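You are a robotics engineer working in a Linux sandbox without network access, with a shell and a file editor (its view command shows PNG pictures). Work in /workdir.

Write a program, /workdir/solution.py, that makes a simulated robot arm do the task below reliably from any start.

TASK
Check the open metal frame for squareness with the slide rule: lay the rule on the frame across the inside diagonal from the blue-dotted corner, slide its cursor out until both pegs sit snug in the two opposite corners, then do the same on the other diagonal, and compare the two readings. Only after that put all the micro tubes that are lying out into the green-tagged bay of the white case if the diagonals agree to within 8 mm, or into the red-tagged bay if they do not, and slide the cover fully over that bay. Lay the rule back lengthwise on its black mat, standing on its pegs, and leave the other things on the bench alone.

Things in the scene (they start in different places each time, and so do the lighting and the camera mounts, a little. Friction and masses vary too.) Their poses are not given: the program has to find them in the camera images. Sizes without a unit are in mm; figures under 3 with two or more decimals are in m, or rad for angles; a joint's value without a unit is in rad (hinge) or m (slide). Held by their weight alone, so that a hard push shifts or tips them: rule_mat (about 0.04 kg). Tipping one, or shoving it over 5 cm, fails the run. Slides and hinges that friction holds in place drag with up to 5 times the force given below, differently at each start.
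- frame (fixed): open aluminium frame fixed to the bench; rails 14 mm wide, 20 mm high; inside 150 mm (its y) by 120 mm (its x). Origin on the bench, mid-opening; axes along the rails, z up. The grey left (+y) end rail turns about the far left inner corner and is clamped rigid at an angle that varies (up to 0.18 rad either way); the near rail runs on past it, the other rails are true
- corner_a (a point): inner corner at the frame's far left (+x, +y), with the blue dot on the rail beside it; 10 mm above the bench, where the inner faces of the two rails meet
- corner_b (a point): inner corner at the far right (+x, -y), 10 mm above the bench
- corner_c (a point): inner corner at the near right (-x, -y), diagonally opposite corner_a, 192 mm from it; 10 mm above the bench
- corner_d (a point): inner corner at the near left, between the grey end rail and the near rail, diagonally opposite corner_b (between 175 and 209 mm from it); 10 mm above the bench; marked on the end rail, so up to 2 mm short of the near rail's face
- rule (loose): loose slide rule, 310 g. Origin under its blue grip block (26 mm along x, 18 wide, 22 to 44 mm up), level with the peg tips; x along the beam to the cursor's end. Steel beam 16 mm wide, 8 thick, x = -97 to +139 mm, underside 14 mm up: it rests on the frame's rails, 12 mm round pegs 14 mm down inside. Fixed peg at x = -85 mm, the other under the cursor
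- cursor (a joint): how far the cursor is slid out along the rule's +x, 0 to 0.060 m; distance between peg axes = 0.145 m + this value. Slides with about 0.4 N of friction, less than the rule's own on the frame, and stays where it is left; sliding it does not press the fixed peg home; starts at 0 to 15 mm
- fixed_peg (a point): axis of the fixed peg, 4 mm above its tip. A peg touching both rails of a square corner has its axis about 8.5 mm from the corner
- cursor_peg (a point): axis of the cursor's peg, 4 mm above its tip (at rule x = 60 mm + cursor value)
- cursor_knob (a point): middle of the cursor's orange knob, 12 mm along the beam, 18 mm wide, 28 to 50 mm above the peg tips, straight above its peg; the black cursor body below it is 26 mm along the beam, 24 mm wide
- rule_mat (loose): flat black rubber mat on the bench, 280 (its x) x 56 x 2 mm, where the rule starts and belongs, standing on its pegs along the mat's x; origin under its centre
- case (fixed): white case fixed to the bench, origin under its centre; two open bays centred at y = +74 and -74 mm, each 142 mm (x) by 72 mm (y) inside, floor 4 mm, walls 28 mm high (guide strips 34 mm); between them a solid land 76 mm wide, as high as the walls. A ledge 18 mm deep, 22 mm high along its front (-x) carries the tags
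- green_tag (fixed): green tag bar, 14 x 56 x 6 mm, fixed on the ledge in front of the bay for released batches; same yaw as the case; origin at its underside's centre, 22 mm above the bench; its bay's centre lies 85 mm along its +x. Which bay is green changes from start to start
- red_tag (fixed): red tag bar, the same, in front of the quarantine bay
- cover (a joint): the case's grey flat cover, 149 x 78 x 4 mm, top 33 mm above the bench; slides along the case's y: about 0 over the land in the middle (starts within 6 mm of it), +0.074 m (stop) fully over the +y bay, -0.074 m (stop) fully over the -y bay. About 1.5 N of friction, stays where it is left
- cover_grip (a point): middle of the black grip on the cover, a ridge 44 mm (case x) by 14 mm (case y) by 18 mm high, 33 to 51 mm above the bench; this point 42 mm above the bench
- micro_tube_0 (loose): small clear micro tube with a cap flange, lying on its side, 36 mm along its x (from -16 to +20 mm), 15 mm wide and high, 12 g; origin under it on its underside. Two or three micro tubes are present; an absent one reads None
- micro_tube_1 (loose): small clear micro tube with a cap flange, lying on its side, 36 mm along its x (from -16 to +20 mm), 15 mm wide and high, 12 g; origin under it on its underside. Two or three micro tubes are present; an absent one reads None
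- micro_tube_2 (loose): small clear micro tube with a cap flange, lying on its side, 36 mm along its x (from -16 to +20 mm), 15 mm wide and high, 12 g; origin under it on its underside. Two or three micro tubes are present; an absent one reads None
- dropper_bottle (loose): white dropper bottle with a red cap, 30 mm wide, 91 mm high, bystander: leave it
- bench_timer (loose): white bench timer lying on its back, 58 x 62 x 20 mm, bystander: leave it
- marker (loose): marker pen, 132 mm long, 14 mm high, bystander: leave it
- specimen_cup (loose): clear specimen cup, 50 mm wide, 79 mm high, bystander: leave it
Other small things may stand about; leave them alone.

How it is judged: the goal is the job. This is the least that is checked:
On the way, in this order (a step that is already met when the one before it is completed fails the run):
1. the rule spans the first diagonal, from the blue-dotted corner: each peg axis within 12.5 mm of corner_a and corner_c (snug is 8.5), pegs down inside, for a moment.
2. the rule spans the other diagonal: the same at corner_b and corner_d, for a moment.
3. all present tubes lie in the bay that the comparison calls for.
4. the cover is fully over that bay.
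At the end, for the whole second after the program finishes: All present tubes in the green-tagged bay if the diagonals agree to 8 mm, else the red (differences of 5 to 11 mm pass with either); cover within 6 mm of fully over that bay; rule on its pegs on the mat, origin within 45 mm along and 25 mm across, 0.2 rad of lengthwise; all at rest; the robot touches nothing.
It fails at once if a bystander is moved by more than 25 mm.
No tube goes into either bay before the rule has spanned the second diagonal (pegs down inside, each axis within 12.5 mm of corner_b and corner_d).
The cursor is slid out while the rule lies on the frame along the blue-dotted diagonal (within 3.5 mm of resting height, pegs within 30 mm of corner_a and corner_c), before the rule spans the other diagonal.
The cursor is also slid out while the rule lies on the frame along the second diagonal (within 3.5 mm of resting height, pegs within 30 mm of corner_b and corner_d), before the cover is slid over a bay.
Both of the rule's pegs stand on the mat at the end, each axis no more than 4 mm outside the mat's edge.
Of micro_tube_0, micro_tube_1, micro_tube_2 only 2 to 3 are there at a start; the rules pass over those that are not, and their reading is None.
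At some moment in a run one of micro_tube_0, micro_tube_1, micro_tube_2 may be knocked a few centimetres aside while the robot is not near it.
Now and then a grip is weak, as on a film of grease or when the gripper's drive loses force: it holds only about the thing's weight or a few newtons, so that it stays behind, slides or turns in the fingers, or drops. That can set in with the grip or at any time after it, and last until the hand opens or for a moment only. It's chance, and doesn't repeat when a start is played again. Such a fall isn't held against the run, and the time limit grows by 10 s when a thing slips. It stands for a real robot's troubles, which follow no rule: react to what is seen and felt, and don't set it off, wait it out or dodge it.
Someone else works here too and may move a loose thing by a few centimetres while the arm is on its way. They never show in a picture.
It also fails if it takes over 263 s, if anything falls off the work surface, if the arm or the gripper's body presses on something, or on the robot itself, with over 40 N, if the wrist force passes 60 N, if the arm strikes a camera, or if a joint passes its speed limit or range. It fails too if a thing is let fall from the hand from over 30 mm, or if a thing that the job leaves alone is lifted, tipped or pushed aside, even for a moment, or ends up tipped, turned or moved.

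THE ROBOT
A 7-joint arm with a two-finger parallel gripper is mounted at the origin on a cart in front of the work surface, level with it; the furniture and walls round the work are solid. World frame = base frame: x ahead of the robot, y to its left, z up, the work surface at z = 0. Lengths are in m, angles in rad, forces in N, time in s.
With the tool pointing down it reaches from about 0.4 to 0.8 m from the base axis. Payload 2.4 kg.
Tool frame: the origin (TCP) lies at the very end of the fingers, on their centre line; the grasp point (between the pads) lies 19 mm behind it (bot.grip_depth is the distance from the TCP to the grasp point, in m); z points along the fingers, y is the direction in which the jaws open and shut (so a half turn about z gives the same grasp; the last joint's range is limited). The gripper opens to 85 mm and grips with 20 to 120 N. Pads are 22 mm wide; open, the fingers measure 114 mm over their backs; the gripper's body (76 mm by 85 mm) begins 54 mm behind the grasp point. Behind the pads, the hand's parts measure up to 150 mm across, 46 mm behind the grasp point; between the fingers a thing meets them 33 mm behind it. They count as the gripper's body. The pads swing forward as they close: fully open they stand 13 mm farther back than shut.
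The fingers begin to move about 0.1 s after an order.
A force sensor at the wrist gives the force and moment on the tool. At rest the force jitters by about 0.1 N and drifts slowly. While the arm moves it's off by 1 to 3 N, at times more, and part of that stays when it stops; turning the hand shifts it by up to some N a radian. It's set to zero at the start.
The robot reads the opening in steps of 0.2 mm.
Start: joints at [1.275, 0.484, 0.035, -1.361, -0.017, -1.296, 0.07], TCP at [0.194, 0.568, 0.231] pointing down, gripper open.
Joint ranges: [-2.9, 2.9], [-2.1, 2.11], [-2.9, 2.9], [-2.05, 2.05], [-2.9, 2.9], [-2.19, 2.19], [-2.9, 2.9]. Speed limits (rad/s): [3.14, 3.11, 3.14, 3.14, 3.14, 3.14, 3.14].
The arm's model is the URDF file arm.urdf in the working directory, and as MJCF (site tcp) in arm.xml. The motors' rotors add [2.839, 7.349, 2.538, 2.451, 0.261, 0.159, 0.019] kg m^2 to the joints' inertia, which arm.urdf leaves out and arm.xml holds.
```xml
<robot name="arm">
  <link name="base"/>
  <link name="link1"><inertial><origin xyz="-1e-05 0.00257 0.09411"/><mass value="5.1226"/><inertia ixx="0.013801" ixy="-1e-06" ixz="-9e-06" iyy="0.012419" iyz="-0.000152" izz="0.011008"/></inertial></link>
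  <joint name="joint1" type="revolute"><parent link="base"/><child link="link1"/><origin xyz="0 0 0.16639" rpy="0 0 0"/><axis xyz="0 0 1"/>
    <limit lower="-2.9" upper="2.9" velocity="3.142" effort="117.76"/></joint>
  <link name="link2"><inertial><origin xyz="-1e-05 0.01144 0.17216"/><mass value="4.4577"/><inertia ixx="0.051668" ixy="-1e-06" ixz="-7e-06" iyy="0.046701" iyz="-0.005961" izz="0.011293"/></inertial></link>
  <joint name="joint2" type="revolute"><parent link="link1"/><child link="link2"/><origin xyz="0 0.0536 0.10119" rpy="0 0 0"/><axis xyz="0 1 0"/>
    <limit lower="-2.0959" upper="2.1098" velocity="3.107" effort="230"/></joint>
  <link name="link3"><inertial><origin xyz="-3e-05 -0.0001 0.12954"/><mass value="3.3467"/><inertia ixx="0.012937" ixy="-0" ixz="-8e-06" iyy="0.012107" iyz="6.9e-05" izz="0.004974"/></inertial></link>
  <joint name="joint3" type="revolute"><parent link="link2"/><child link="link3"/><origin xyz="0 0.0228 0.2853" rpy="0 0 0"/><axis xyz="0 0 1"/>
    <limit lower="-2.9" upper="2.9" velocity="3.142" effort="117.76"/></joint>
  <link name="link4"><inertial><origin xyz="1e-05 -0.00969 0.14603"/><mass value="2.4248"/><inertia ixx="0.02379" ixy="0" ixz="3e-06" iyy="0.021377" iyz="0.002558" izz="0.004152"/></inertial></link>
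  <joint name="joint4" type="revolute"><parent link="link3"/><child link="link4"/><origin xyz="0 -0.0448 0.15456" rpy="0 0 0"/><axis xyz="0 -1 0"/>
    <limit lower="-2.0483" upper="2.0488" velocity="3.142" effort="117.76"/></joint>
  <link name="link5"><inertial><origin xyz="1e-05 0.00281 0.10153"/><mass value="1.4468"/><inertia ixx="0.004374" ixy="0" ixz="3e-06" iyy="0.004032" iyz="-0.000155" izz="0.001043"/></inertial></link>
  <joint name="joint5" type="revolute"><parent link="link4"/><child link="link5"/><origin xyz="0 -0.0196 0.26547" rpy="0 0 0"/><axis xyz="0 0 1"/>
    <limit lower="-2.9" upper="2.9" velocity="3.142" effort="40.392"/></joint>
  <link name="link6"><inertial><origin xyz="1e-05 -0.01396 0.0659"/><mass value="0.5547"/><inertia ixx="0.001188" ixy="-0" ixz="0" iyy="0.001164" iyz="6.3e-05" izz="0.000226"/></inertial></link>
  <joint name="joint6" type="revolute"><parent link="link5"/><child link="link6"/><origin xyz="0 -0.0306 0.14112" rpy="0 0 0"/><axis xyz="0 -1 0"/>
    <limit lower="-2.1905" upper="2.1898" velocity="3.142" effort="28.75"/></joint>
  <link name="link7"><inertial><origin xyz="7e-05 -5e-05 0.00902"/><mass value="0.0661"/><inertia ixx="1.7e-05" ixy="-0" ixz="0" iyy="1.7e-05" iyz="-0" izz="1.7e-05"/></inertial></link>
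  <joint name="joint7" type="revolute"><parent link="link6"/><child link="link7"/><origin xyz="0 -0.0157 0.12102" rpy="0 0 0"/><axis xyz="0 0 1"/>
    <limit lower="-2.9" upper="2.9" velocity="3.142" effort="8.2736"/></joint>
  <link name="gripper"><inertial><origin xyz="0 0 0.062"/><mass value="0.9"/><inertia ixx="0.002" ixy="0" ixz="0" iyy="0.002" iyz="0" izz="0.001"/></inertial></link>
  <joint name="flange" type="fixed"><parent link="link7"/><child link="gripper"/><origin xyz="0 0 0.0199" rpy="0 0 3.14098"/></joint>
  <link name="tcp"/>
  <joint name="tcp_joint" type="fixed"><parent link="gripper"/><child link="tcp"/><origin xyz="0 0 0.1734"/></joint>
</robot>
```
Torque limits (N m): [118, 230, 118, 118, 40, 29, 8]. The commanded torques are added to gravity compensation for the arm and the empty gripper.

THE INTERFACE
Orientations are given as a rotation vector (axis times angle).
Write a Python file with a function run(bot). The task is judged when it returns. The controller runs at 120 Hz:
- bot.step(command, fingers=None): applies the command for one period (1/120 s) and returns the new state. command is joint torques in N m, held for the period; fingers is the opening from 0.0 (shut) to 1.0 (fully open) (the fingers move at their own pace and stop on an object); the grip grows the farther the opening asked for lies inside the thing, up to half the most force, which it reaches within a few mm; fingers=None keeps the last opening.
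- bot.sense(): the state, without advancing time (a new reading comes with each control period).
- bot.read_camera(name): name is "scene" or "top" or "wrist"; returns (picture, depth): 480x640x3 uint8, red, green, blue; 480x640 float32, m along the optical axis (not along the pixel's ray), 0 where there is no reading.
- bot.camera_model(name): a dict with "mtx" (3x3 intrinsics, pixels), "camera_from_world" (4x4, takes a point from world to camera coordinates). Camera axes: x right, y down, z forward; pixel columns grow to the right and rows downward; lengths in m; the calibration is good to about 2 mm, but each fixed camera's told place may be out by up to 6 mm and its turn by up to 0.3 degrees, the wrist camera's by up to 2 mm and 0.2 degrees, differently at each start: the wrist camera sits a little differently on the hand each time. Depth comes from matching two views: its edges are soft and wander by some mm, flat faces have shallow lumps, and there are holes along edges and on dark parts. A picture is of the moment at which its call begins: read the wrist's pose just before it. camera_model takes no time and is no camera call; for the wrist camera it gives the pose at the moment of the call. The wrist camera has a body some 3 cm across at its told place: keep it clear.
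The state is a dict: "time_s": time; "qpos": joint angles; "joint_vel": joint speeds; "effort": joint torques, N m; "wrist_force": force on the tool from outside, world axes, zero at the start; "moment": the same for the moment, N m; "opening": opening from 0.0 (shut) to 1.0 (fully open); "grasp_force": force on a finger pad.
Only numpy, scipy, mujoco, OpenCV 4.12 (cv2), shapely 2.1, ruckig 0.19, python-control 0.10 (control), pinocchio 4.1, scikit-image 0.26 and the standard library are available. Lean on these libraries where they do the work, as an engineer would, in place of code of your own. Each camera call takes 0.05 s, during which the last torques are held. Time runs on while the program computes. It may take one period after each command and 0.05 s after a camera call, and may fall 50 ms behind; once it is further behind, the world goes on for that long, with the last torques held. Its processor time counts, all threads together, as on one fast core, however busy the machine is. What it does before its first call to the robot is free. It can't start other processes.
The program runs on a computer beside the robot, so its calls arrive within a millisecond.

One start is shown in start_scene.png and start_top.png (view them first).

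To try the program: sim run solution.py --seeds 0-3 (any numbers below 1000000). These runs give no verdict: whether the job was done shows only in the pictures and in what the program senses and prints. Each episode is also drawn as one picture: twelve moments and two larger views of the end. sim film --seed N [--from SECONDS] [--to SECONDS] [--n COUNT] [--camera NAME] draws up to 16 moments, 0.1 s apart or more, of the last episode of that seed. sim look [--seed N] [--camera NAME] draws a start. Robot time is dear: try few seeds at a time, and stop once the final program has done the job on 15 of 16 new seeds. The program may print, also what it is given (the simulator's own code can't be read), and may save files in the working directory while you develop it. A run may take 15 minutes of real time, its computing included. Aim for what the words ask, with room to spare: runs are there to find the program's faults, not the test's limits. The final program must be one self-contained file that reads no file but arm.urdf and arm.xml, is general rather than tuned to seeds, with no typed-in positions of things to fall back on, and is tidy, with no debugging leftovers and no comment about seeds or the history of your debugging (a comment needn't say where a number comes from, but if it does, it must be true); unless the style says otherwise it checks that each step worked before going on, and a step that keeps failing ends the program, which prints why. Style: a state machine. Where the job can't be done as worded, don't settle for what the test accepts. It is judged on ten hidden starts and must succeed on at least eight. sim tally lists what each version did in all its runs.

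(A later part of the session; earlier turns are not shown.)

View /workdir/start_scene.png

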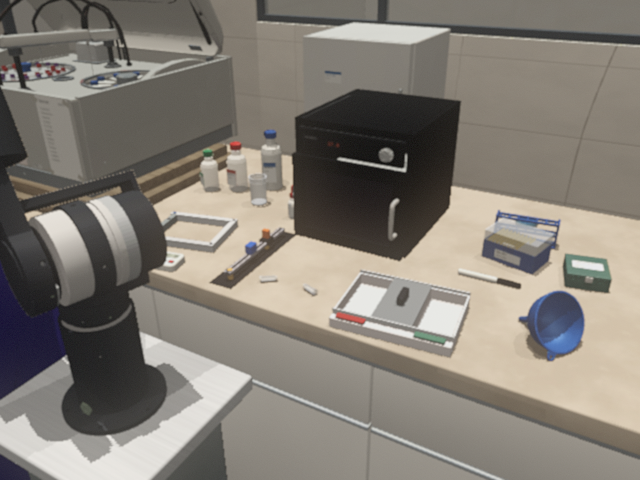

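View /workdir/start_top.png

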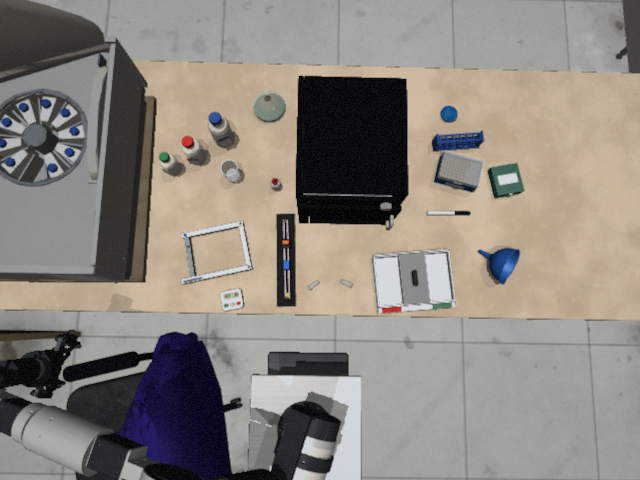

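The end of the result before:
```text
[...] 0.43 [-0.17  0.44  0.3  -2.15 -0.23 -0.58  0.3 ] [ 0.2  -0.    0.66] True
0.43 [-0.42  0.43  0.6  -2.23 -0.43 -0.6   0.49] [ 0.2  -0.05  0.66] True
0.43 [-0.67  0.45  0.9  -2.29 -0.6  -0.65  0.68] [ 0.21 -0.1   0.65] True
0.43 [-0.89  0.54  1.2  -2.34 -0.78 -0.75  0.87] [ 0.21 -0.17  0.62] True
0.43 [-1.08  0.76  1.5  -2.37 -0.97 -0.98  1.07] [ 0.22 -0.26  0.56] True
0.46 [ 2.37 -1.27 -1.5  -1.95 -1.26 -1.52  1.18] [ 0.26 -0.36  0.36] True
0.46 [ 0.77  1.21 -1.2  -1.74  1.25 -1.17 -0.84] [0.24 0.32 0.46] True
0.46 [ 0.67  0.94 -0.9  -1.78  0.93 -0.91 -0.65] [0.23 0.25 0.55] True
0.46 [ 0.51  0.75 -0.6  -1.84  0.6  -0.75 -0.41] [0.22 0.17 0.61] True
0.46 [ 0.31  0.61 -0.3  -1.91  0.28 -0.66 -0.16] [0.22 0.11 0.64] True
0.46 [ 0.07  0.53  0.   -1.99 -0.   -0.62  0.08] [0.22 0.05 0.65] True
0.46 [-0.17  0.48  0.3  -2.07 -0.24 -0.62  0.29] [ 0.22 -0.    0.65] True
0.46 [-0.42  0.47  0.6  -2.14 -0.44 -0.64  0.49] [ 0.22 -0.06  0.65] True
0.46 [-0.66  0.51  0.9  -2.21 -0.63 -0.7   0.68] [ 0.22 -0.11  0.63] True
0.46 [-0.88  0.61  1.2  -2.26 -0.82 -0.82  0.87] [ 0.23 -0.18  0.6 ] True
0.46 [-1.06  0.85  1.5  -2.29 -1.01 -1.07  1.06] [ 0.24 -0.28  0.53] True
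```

```bash
cd /workdir; cat > arm_part.py <<'E'
import math
import cv2
import mujoco
import numpy as np
from scipy.spatial.transform import Rotation

DT = 1 / 120
JAW_SPAN = 0.085

def wrap(a, period=2 * math.pi):
    return (a + period / 2) % period - period / 2

def unit(a):
    return np.array([math.cos(a), math.sin(a)])

def down(yaw):
    c, s = math.cos(yaw), math.sin(yaw)
    return np.array([[c, s, 0], [s, -c, 0], [0, 0, -1.0]])

class Arm:
    OMEGA = 22.0
    EXTRA_INERTIA = np.array([0, 0, 0, 0, 0.05, 0.05, 0.01])
    TORQUE_LIMIT = np.array([118, 230, 118, 118, 40, 29, 8.0])
    FREE = [0, 1, 3, 4, 5, 6]

    def __init__(self, bot):
        self.bot = bot
        self.model = mujoco.MjModel.from_xml_path("arm.xml")
        self.data = mujoco.MjData(self.model)
        self.state = bot.sense()
        self.q_ref = self.state["qpos"].copy()
        self.v_ref = np.zeros(7)
        self.integral = np.zeros(7)
        self.fingers = 1.0
        p, R, _ = self.kinematics(self.q_ref)
        self.goal = np.r_[p, math.atan2(R[1, 0], R[0, 0])]
        self.log=[]

    def kinematics(self, q):
        self.data.qpos[:] = q
        mujoco.mj_kinematics(self.model, self.data)
        mujoco.mj_comPos(self.model, self.data)
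        J = np.zeros((6, 7))
        mujoco.mj_jacSite(self.model, self.data, J[:3], J[3:], 0)
        return self.data.site_xpos[0].copy(), self.data.site_xmat[0].reshape(3, 3).copy(), J

    def solve(self, pose, q, rounds=2):
        q = q.copy()
        s = np.clip((0.58 - math.hypot(*pose[:2])) / 0.19, 0, 1)
        q[2] += np.clip(-0.9 * s * s * (3 - 2 * s) - q[2], -0.004*rounds, 0.004*rounds)
        for _ in range(rounds):
            p, R, J = self.kinematics(q)
            E = down(pose[3]) @ R.T
            error = np.r_[pose[:3] - p, 0.5 * (E[2, 1] - E[1, 2]), 0.5 * (E[0, 2] - E[2, 0]), 0.5 * (E[1, 0] - E[0, 1])]
            q[self.FREE] += np.linalg.solve(J[:, self.FREE], error)
        return q

    def tick(self, pose=None):
        if pose is not None:
            self.goal = np.array(pose, float)
        q_ref = self.solve(self.goal, self.q_ref)
        v_ref = (q_ref - self.q_ref) / DT
        a_ref = np.clip((v_ref - self.v_ref) / DT, -6, 6)
        self.q_ref, self.v_ref = q_ref, v_ref
        q, v = self.state["qpos"], self.state["joint_vel"]
        self.data.qpos[:] = q
        mujoco.mj_forward(self.model, self.data)
        M = np.zeros((7, 7))
        mujoco.mj_fullM(self.model, M, self.data.qM)
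        gain = M + np.diag(self.EXTRA_INERTIA)
        error = q_ref - v_ref*DT - q
        spring = gain @ (self.OMEGA ** 2 * error)
        self.integral = np.clip(self.integral + 4.0 * DT * spring, -0.1 * self.TORQUE_LIMIT, 0.1 * self.TORQUE_LIMIT)
        torque = M @ a_ref + spring + gain @ (1.8 * self.OMEGA * (v_ref - v)) + self.integral
        self.state = self.bot.step(np.clip(torque, -self.TORQUE_LIMIT, self.TORQUE_LIMIT), self.fingers)
        s=self.state
        self.log.append(np.r_[s['time_s'],self.goal,self.pose(),s['wrist_force'],s['moment'],s['opening'],s['grasp_force'],s['qpos'],torque])

    def pose(self):
        p, R, _ = self.kinematics(self.state["qpos"])
        return np.r_[p, math.atan2(R[1, 0], R[0, 0])]

    def wait(self, seconds):
        for _ in range(round(seconds / DT)):
            self.tick()

    def move(self, pose, speed=0.25):
        start, delta = self.goal.copy(), np.array(pose) - self.goal
        d = np.linalg.norm(delta[:3])
        T = max(1.5 * d / speed, math.sqrt(5.8 * d / 1.2), 1.5*abs(delta[3]) / 1.2, 0.25)
        n = math.ceil(T / DT)
        for i in range(1, n + 1):
            s = i / n
            self.tick(start + delta * s ** 3 * (10 - 15 * s + 6 * s * s))
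E
cat arm_part.py > p1.py; cat >> p1.py <<'E'
import pickle,time
def run(bot):
    a=Arm(bot); out=[]
    def snap(n):
        m=bot.camera_model(n); p,d=bot.read_camera(n); out.append((n,p,d,m,a.pose())); a.wait(.05)
    snap('top');snap('scene')
    a.move([.28,.35,.23,.6])
    for p in [[.46,.30,.14,0],[.46,.30,.09,0],[.48,.30,.14,1.57],[.44,.07,.16,0],[.45,.07,.09,0],[.42,-.05,.14,0],[.42,-.05,.07,0],[.42,-.05,.16,0],[.41,-.32,.18,0]]:
        a.move(p); a.wait(.4); snap('wrist'); print((a.pose()-a.goal).round(4), a.state['wrist_force'].round(2))
    a.fingers=0.35;a.wait(.8);snap('wrist');snap('top')
    pickle.dump((out,np.array(a.log)),open('d/p1_%d.pkl'%(out[0][1].sum()%100000),'wb'))
E
sim run p1.py --seeds 1-2; ls d pics
```

```text
seed 1: stopped at 0.05 s: the program stopped with an error, or used up its computing time (0.05 s)
  peaks (forces smoothed over 0.04 s; joint_speed as a share of its limit): {'wrist_N': 0.02, 'joint_speed': 0.0}
  printed:
    Traceback (most recent call last):
      File "/workdir/p1.py", line 100, in run
        snap('top');snap('scene')
        ~~~~^^^^^^^
      File "/workdir/p1.py", line 99, in snap
        m=bot.camera_model(n); p,d=bot.read_camera(n); out.append((n,p,d,m,a.pose())); a.wait(.05)
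                                                                                       ~~~~~~^^^^^
      File "/workdir/p1.py", line 85, in wait
        self.tick()
        ~~~~~~~~~^^
      File "/workdir/p1.py", line 69, in tick
        mujoco.mj_fullM(self.model, M, self.data.qM)
        ~~~~~~~~~~~~~~~^^^^^^^^^^^^^^^^^^^^^^^^^^^^^
    TypeError: mj_fullM(): incompatible function arguments. The following argument types are supported:
        1. (m: mujoco._structs.MjModel, d: mujoco._structs.MjData, dst: typing.Annotated[numpy.typing.NDArray[numpy.float64], "[m, n]", "flags.writeable", "flags.c_contiguous"]) -> None
    
    Invoked with: <mujoco._structs.MjModel object at 0x7f15009dd430>, array([[0., 0., 0., 0., 0., 0., 0.],
           [0., 0., 0., 0., 0., 0., 0.],
           [0., 0., 0., 0., 0., 0., 0.],
           [0., 0., 0., 0., 0., 0., 0.],
           [0., 0., 0., 0., 0., 0., 0.],
           [0., 0., 0., 0., 0., 0., 0.],
           [0., 0., 0., 0., 0., 0., 0.]]), array([ 4.39446417e+00,  9.88370069e+00, -1.74172484e-01,  3.17505087e+00,
            1.50445614e-01,  8.73287709e-01,  3.06697191e+00, -2.90284856e-03,
           -6.70182741e-01, -8.57528540e-05,  3.05896481e-01, -3.11480558e-02,
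            1.07797770e-01,  3.50120326e-02,  1.29803408e-01,  2.02766608e-01,
           -2.85613381e-03,  6.86659476e-02,  2.34726201e-02,  1.96041246e-02,
            9.49153478e-03,  1.96170005e-02, -3.86582836e-07,  2.76120371e-04,
            1.59045027e-05, -8.98497278e-04, -4.00301014e-07, -1.01422141e-03])
seed 2: stopped at 0.05 s: the program stopped with an error, or used up its computing time (0.05 s)
  peaks (forces smoothed over 0.04 s; joint_speed as a share of its limit): {'wrist_N': 0.02, 'joint_speed': 0.0}
  printed:
    Traceback (most recent call last):
      File "/workdir/p1.py", line 100, in run
        snap('top');snap('scene')
        ~~~~^^^^^^^
      File "/workdir/p1.py", line 99, in snap
        m=bot.camera_model(n); p,d=bot.read_camera(n); out.append((n,p,d,m,a.pose())); a.wait(.05)
                                                                                       ~~~~~~^^^^^
      File "/workdir/p1.py", line 85, in wait
        self.tick()
        ~~~~~~~~~^^
      File "/workdir/p1.py", line 69, in tick
        mujoco.mj_fullM(self.model, M, self.data.qM)
        ~~~~~~~~~~~~~~~^^^^^^^^^^^^^^^^^^^^^^^^^^^^^
    TypeError: mj_fullM(): incompatible function arguments. The following argument types are supported:
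        1. (m: mujoco._structs.MjModel, d: mujoco._structs.MjData, dst: typing.Annotated[numpy.typing.NDArray[numpy.float64], "[m, n]", "flags.writeable", "flags.c_contiguous"]) -> None
    
    Invoked with: <mujoco._structs.MjModel object at 0x7f63edd92970>, array([[0., 0., 0., 0., 0., 0., 0.],
           [0., 0., 0., 0., 0., 0., 0.],
           [0., 0., 0., 0., 0., 0., 0.],
           [0., 0., 0., 0., 0., 0., 0.],
           [0., 0., 0., 0., 0., 0., 0.],
           [0., 0., 0., 0., 0., 0., 0.],
           [0., 0., 0., 0., 0., 0., 0.]]), array([ 4.39446590e+00,  9.88370314e+00, -1.74172791e-01,  3.17505111e+00,
            1.50445234e-01,  8.73288501e-01,  3.06697208e+00, -2.90302475e-03,
           -6.70184049e-01, -8.59824954e-05,  3.05896455e-01, -3.11482276e-02,
            1.07797770e-01,  3.50122075e-02,  1.29803469e-01,  2.02766608e-01,
           -2.85614579e-03,  6.86660348e-02,  2.34726997e-02,  1.96039042e-02,
            9.49166990e-03,  1.96170005e-02, -3.86582219e-07,  2.76121527e-04,
            1.59060601e-05, -8.98496066e-04, -4.01328244e-07, -1.01422141e-03])
2 run
d:
p0.pkl

pics:
look_1.png
look_2.png
look_3.png
look_4.png
look_5.png
look_6.png
look_7.png
```

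```bash
cd /workdir; sed -i 's/mj_fullM(self.model, M, self.data.qM)/mj_fullM(self.model, self.data, M)/' arm_part.py p1.py; sim run p1.py --seeds 1; ls d pics
```

```text
seed 1: ran (18.42 s, 0.05 s of it while the program computed)
  peaks (forces smoothed over 0.04 s; joint_speed as a share of its limit): {'wrist_N': 5.37, 'joint_speed': 0.46}
  printed:
    [ 0.0003 -0.0001 -0.0001 -0.0033] [-6.97  0.1  -0.08]
    [-0.0001  0.0002 -0.0002  0.0005] [-6.94  0.08  0.15]
    [0.     0.     0.     0.0043] [ 1.17  1.51 -0.14]
    [ 0.     -0.0002  0.     -0.003 ] [-6.71  0.1  -0.03]
    [ 0.     -0.     -0.0002  0.0003] [-6.78 -0.04 -0.05]
    [-0.0005 -0.0003 -0.0002  0.0017] [-6.61 -0.3  -0.11]
    [-0.     -0.0002 -0.0001  0.0012] [-6.85 -0.2   0.27]
    [-0.0001 -0.0001  0.0003 -0.0015] [-6.7   0.01  0.05]
    [-0.     -0.0002  0.      0.0006] [-6.9  -0.06 -0.11]
seed 1 drawn, picture: /workdir/pics/film_4_1.png
1 run
d:
p0.pkl
p1_47680.pkl

pics:
film_4_1.png
look_1.png
look_2.png
look_3.png
look_4.png
look_5.png
look_6.png
look_7.png
```

```bash
cd /workdir; python -c "
import pickle,cv2,numpy as np
import matplotlib;matplotlib.use('Agg');import matplotlib.pyplot as plt
o,L=pickle.load(open('d/p1_47680.pkl','rb'))
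im=[x[1][...,::-1] for x in o[2:]]
cv2.imwrite('m.png',np.vstack([np.hstack(im[i:i+3]) for i in (0,3,6)]))
f,ax=plt.subplots(4,figsize=(14,11));ax[0].plot(L[:,0],(L[:,5:8]-L[:,1:4])*1e3);ax[1].plot(L[:,0],L[:,8]-L[:,4]);ax[2].plot(L[:,0],L[:,9:12]);ax[3].plot(L[:,0],L[:,24:]);plt.savefig('g.png')
"
```

View /workdir/m.png

View /workdir/g.png

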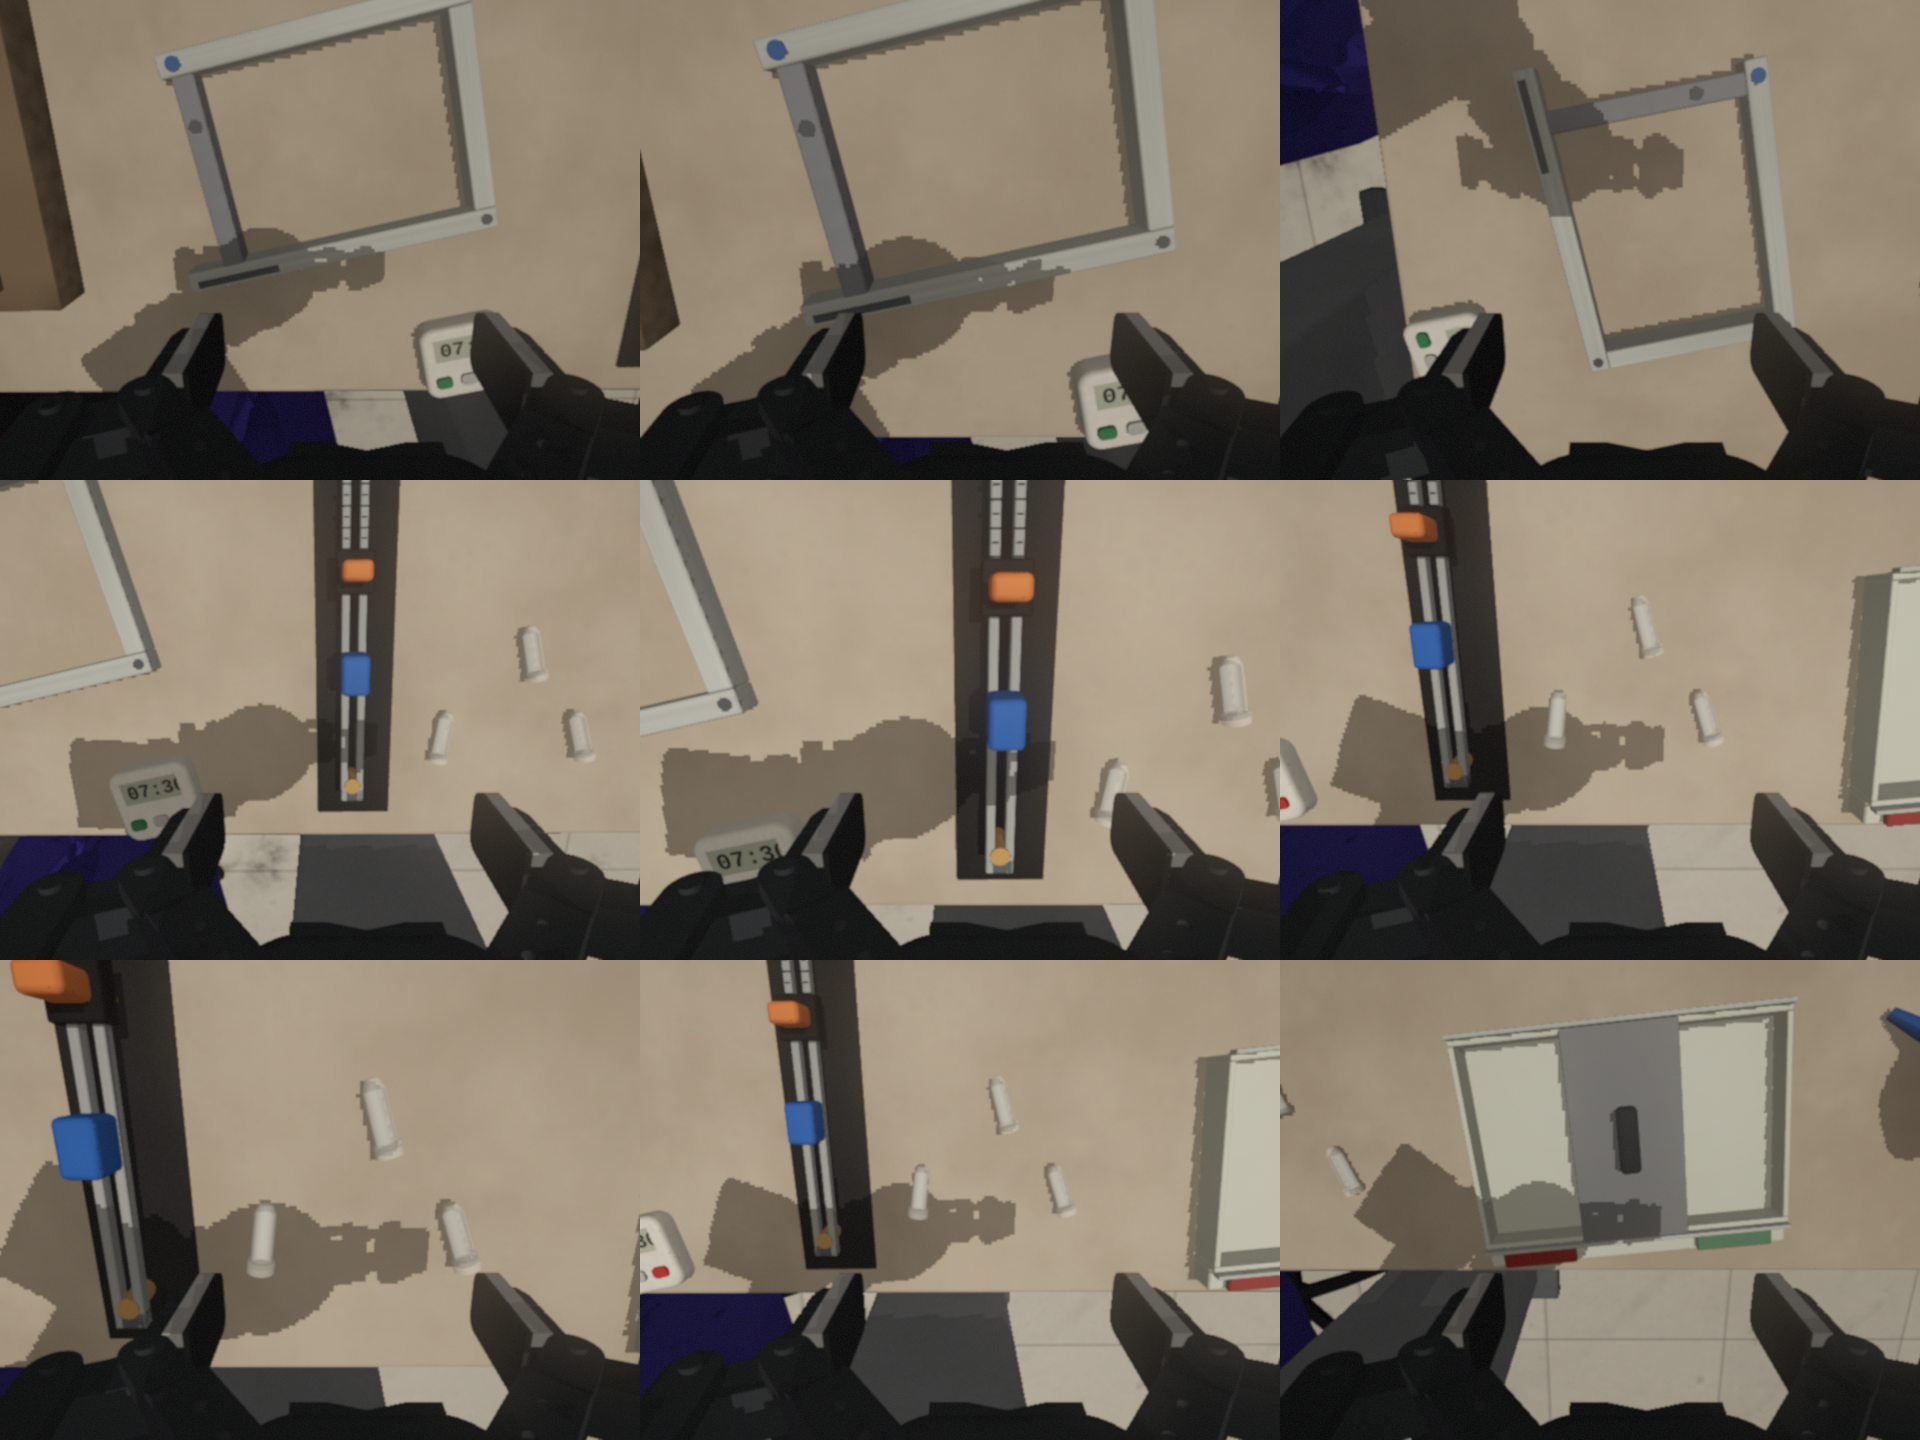

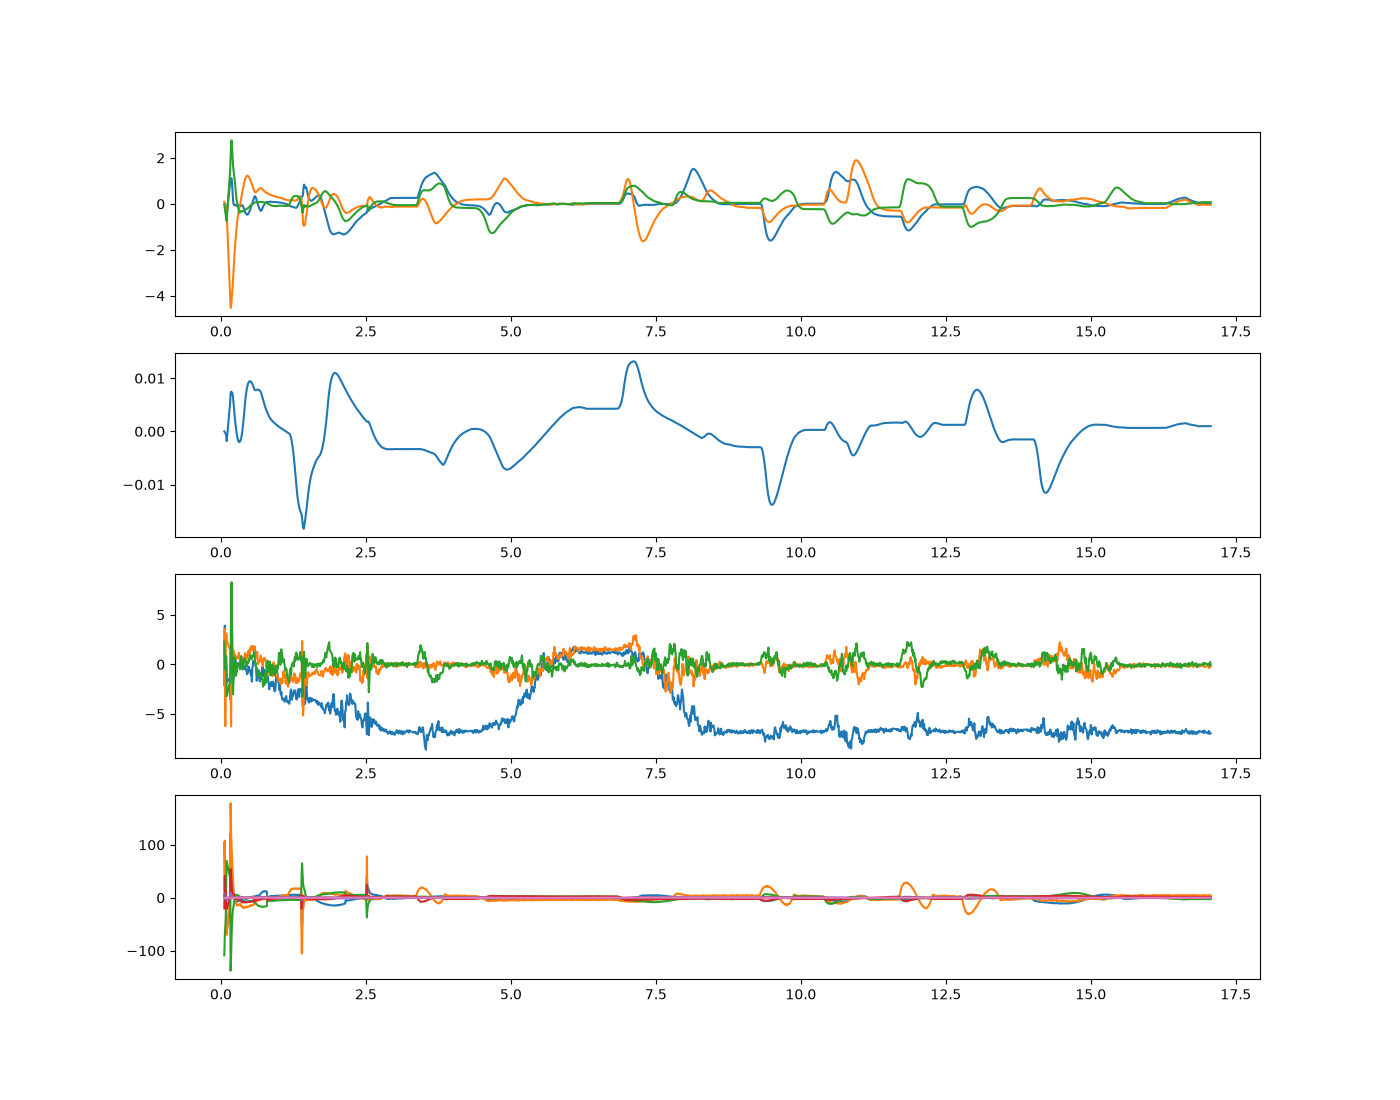

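```bash
cd /workdir; cat > a2.py <<'E'
import pickle,cv2,numpy as np,mujoco
o,L=pickle.load(open('d/p1_47680.pkl','rb'))
def cloud(dp,m):
    K=m['mtx'];W=np.linalg.inv(m['camera_from_world']);v,u=np.mgrid[:480,:640]
    return np.dstack([(u-K[0,2])/K[0,0]*dp,(v-K[1,2])/K[1,1]*dp,dp])@W[:3,:3].T+W[:3,3]
im=[]
for x in o[2:11]:
    z=cloud(x[2],x[3])[...,2];print(np.median(z[(abs(z)<.006)]),z[(abs(z)<.006)].std())
    c=cv2.applyColorMap(np.clip((z+.01)/.065*255,0,255).astype('u1'),cv2.COLORMAP_JET);c[x[2]==0]=0;im.append(c)
cv2.imwrite('m.png',np.vstack([np.hstack(im[i:i+3]) for i in (0,3,6)]))
q=L[:,17:24];t=L[:,0];tau=L[:,24:]
from scipy.signal import savgol_filter as sg
v=sg(q,15,3,1,1/120,axis=0);a=sg(q,15,3,2,1/120,axis=0)
m=mujoco.MjModel.from_xml_path('arm.xml');d=mujoco.MjData(m);m.opt.gravity[:]=0
r=[]
for i in range(len(t)):
    d.qpos[:]=q[i];d.qvel[:]=v[i];d.qacc[:]=a[i];mujoco.mj_inverse(m,d);r.append(tau[i]-d.qfrc_inverse)
r=np.array(r)
for j in range(7):
    k=(abs(v[:,j])>.02)&(t>2.7);A=np.c_[np.sign(v[k,j]),v[k,j],np.ones(k.sum())];x=np.linalg.lstsq(A,r[k,j])[0];print(j,x.round(2),(A@x-r[k,j]).std().round(2))
print(L[-110:,15:17][::6])
cv2.imwrite('g.png',np.hstack([o[-2][1][...,::-1],o[-1][1][...,::-1]]))
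E
python a2.py
```

View /workdir/m.png

View /workdir/g.png

```text
0.00022293496492620246 0.0009814763187129066
0.0003326810127604607 0.0009301862482508078
0.0002077624293643776 0.0009274551949581165
0.00024260437807155366 0.0010885770820193842
0.0004358163440799784 0.001078666086390779
0.0003101206755835306 0.0012495486489370708
0.0004270886755508019 0.0010009806738674233
0.00026665191909114316 0.0013631728896439613
0.0003758119305360963 0.0018938315073150182
0 [2.2  2.33 0.01] 0.18
1 [ 4.01  5.38 -0.04] 0.47
2 [ 2.58  2.7  -0.01] 0.16
3 [ 2.38  2.33 -0.01] 0.13
4 [0.71 0.4  0.  ] 0.02
5 [0.44 0.31 0.  ] 0.01
6 [0.13 0.16 0.  ] 0.0
[[1.00094848 0.        ]
 [1.00094848 0.        ]
 [1.00094848 0.        ]
 [0.94710773 0.        ]
 [0.87124122 0.        ]
 [0.79048009 0.        ]
 [0.70482436 0.        ]
 [0.61916862 0.        ]
 [0.52861827 0.        ]
 [0.43806792 0.        ]
 [0.35730679 0.        ]
 [0.34996487 0.        ]
 [0.34996487 0.        ]
 [0.34996487 0.        ]
 [0.34996487 0.        ]
 [0.34996487 0.        ]
 [0.34996487 0.        ]
 [0.34996487 0.        ]
 [0.34996487 0.        ]]
```

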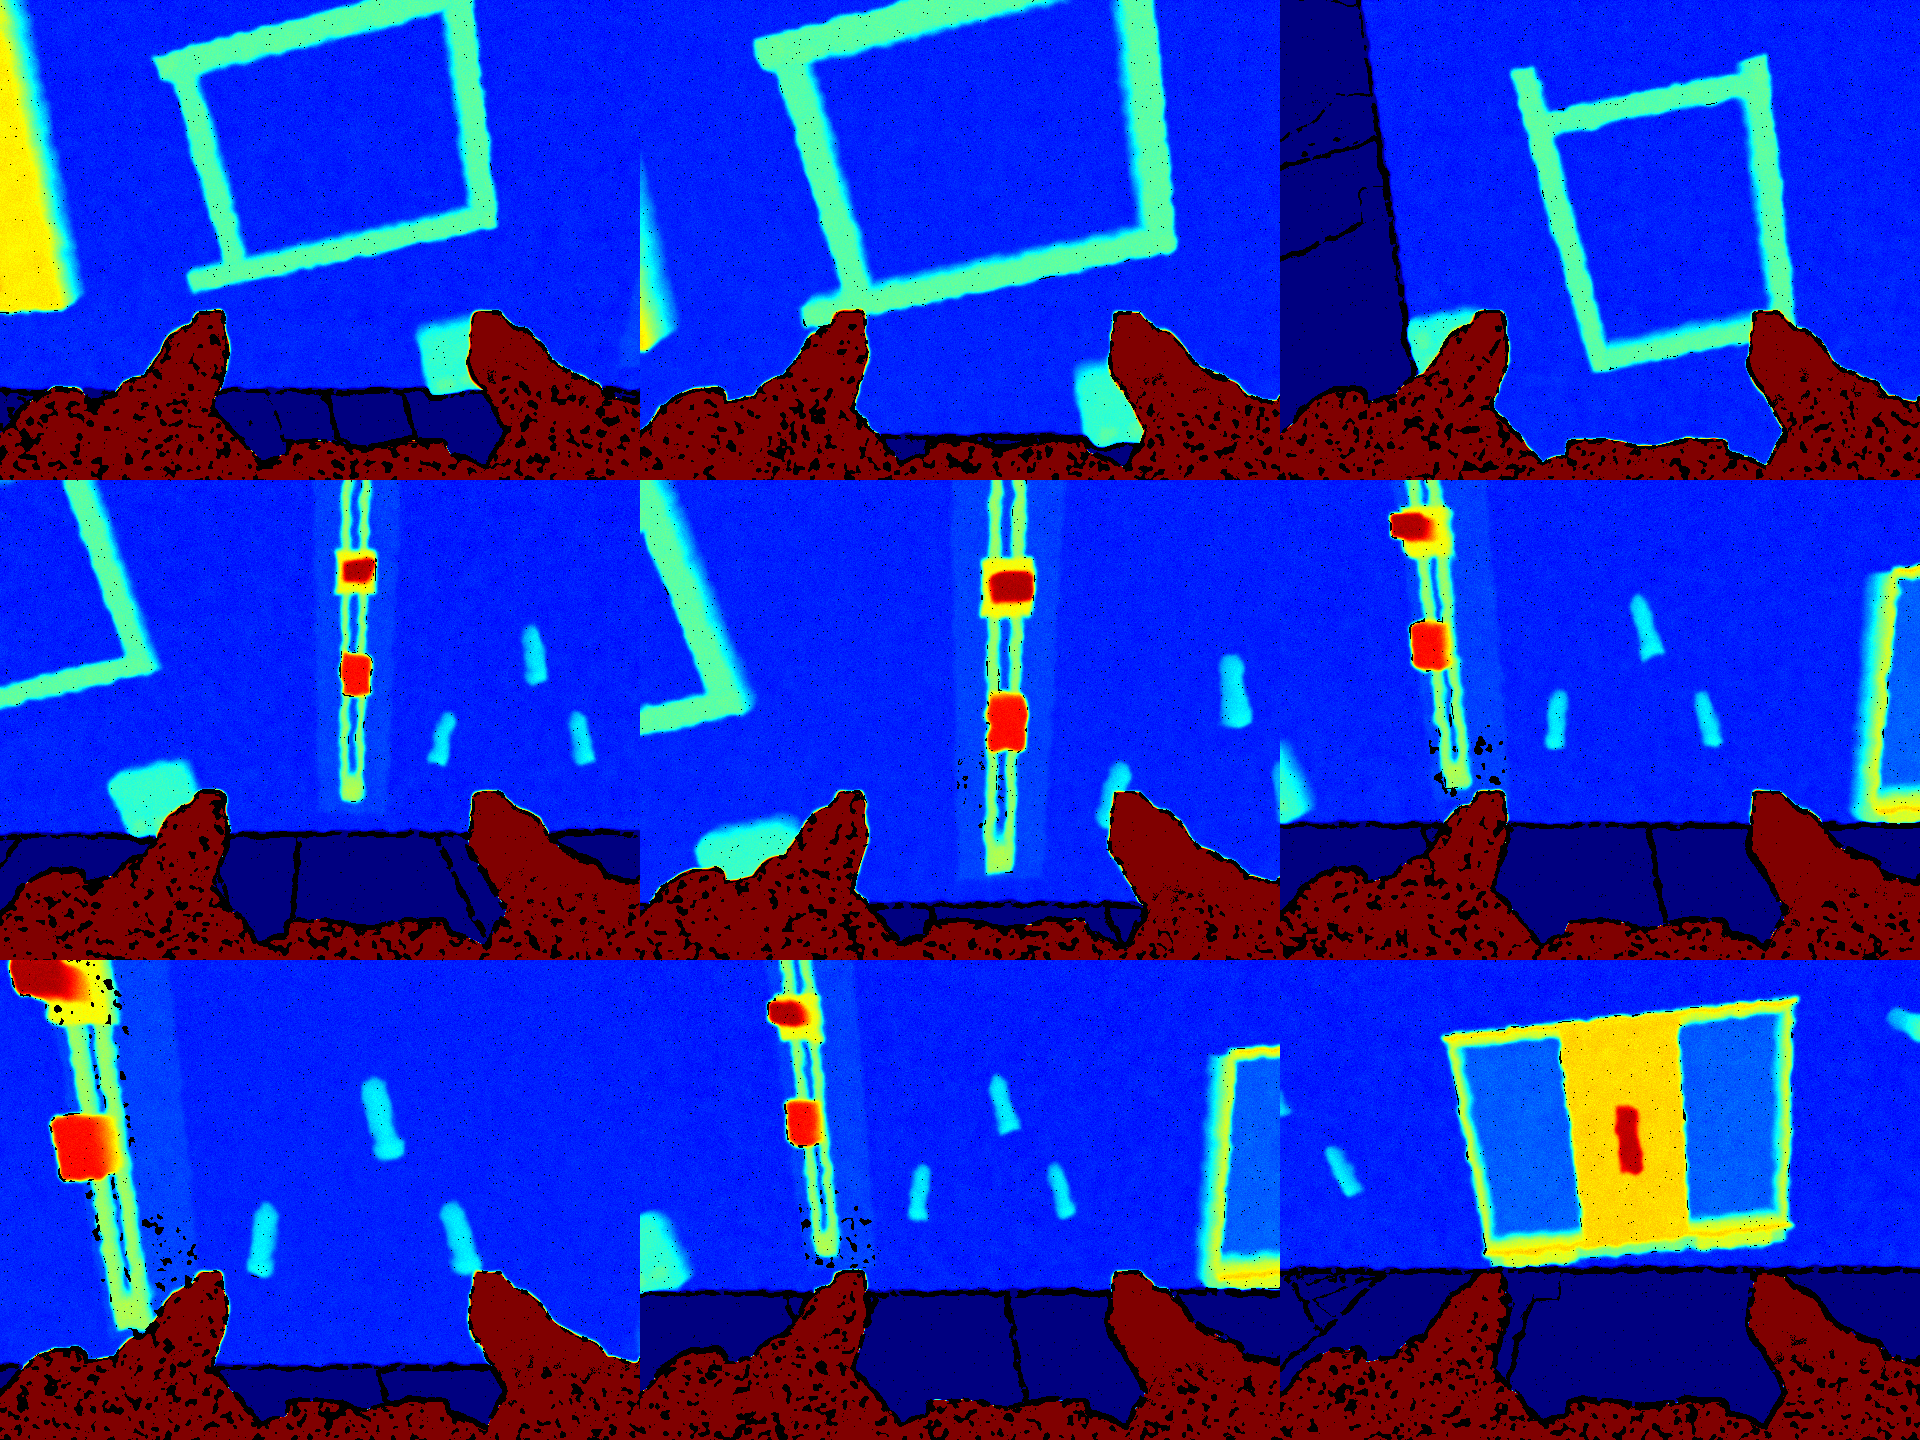

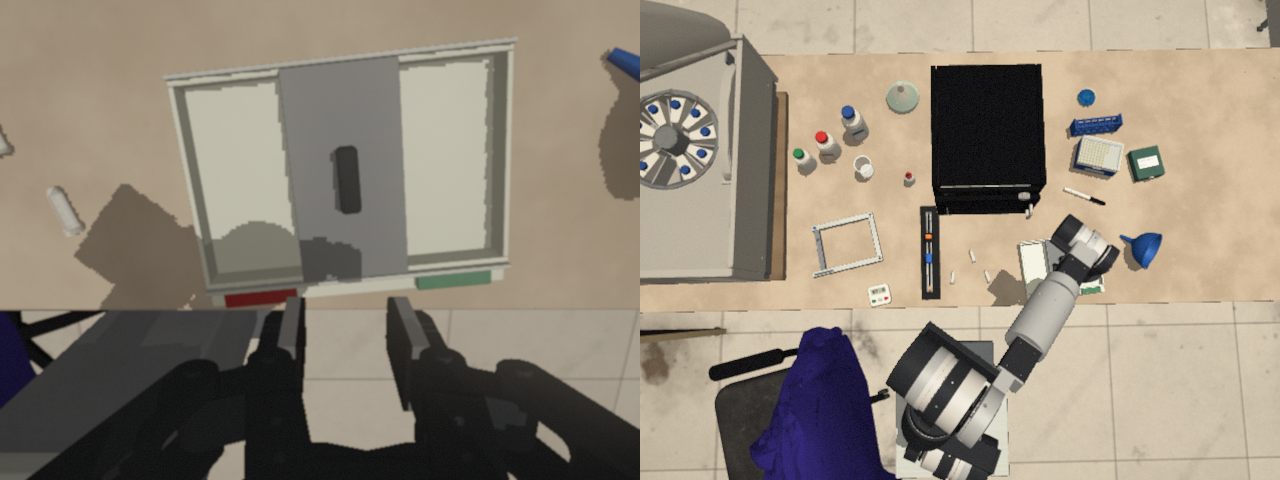

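```bash
cd /workdir; cat > p2.py <<'E'
import numpy as np, pickle
def run(bot):
    out={}
    for n in ['top','scene']:
        m=bot.camera_model(n); p,d=bot.read_camera(n); out[n]=(p,d,m)
    pickle.dump(out,open('d/s_%d.pkl'%(out['top'][0].sum()%1000000),'wb'))
E
sim run p2.py --seeds 10-21 | tail -3; cat > a3.py <<'E'
import pickle,cv2,numpy as np,glob
def cloud(dp,m):
    K=m['mtx'];W=np.linalg.inv(m['camera_from_world']);v,u=np.mgrid[:480,:640]
    return np.dstack([(u-K[0,2])/K[0,0]*dp,(v-K[1,2])/K[1,1]*dp,dp])@W[:3,:3].T+W[:3,3]
ims=[]
for f in sorted(glob.glob('d/s_*')):
    o=pickle.load(open(f,'rb'));p,d,m=o['top']
    x,y=np.meshgrid(np.arange(.75,.3,-.002),np.arange(.55,-.55,-.002),indexing='ij')
    P=np.dstack([x,y,x*0+.015,x*0+1])@m['camera_from_world'][:3].T@m['mtx'].T
    ims.append(cv2.remap(p[...,::-1],(P[...,0]/P[...,2]).astype('f4'),(P[...,1]/P[...,2]).astype('f4'),1))
    P=cloud(*o['scene'][1:]).reshape(-1,3)
    print([round(float(np.median(P[(P[:,0]>.5)&(P[:,0]<.7)&(P[:,1]>.42)&(P[:,1]<.56)&(abs(P[:,2]-z)<.01),1])),3) for z in(.1,.15,.2,.25)],
     [round(float(np.percentile(P[(P[:,0]>.5)&(P[:,0]<.7)&(P[:,1]>-.3)&(P[:,1]<.05)&(abs(P[:,2]-z)<.01),0],3)),3) for z in(.06,.1,.15,.2,.25)])
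cv2.imwrite('m.png',np.vstack([np.hstack(ims[i:i+3]) for i in (0,3,6,9)]))
E
python a3.py
```

View /workdir/m.png

```text
seed 21: ran (1.4 s)
  peaks (forces smoothed over 0.04 s; joint_speed as a share of its limit): {'wrist_N': 0.03, 'joint_speed': 0.0}
12 run
[0.493, 0.494, 0.493, 0.491] [0.592, 0.578, 0.582, 0.59, 0.594]
[0.498, 0.488, 0.484, 0.484] [0.59, 0.574, 0.578, 0.587, 0.585]
[0.508, 0.495, 0.502, 0.501] [0.591, 0.582, 0.585, 0.591, 0.595]
[0.497, 0.491, 0.491, 0.493] [0.592, 0.581, 0.582, 0.59, 0.596]
[0.496, 0.492, 0.495, 0.493] [0.594, 0.578, 0.579, 0.588, 0.588]
[0.499, 0.497, 0.495, 0.495] [0.599, 0.59, 0.591, 0.597, 0.598]
[0.491, 0.487, 0.489, 0.487] [0.593, 0.579, 0.58, 0.593, 0.593]
[0.491, 0.484, 0.483, 0.485] [0.595, 0.581, 0.586, 0.592, 0.587]
[0.504, 0.498, 0.505, 0.502] [0.596, 0.591, 0.585, 0.597, 0.596]
[0.502, 0.494, 0.491, 0.493] [0.594, 0.582, 0.582, 0.591, 0.6]
[0.504, 0.498, 0.498, 0.499] [0.588, 0.58, 0.58, 0.589, 0.59]
[0.493, 0.486, 0.486, 0.491] [0.584, 0.572, 0.572, 0.582, 0.581]
```

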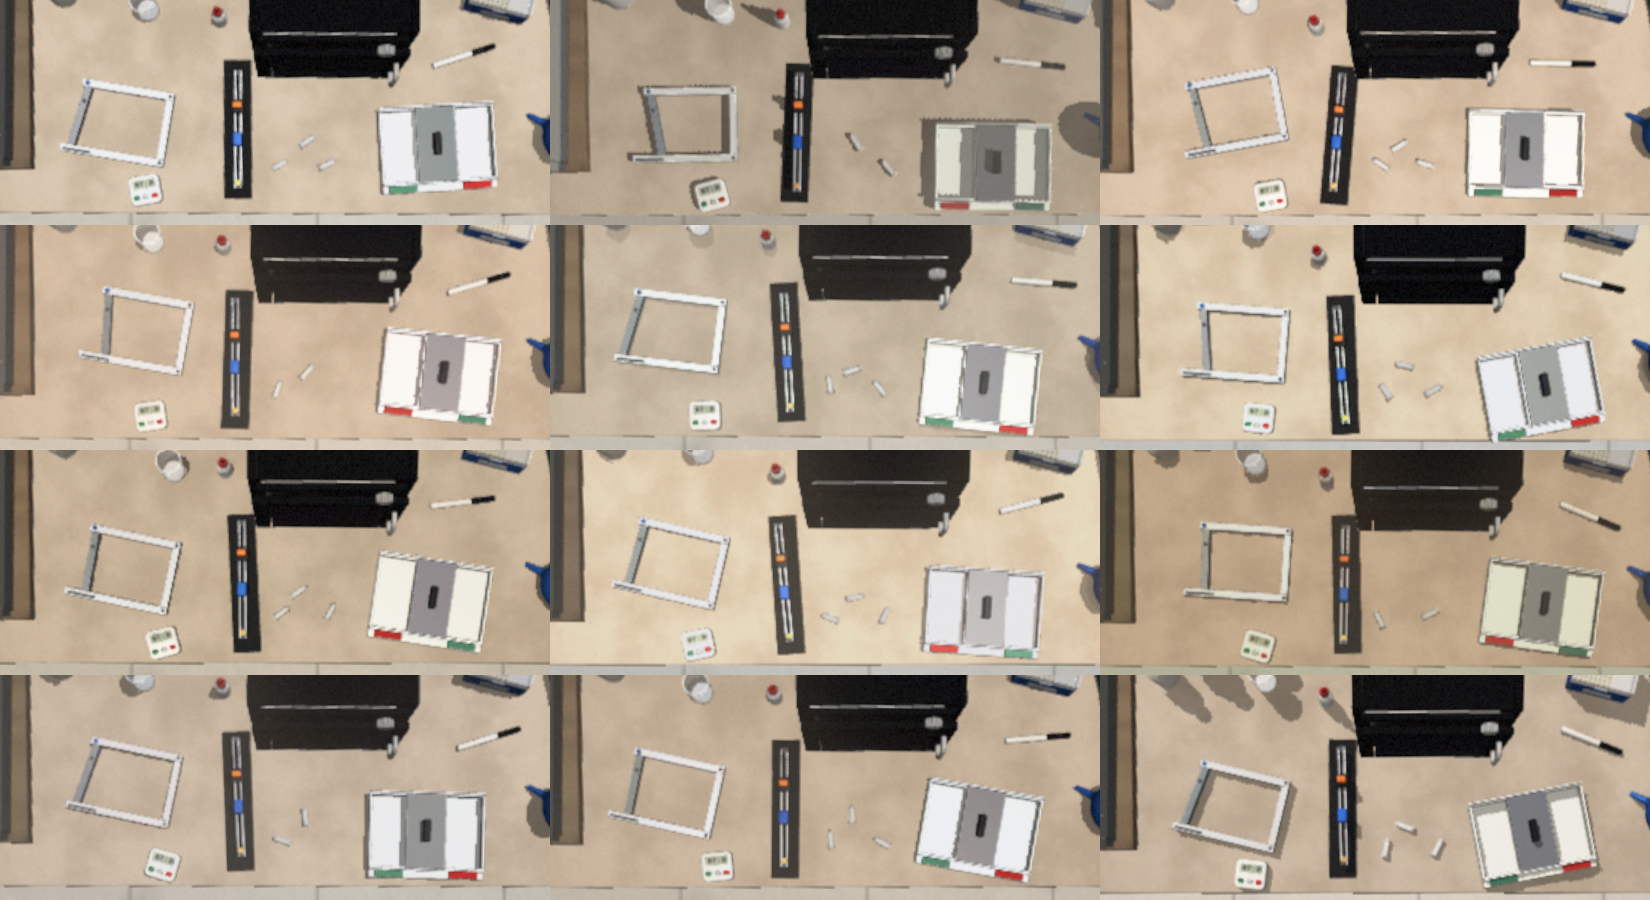

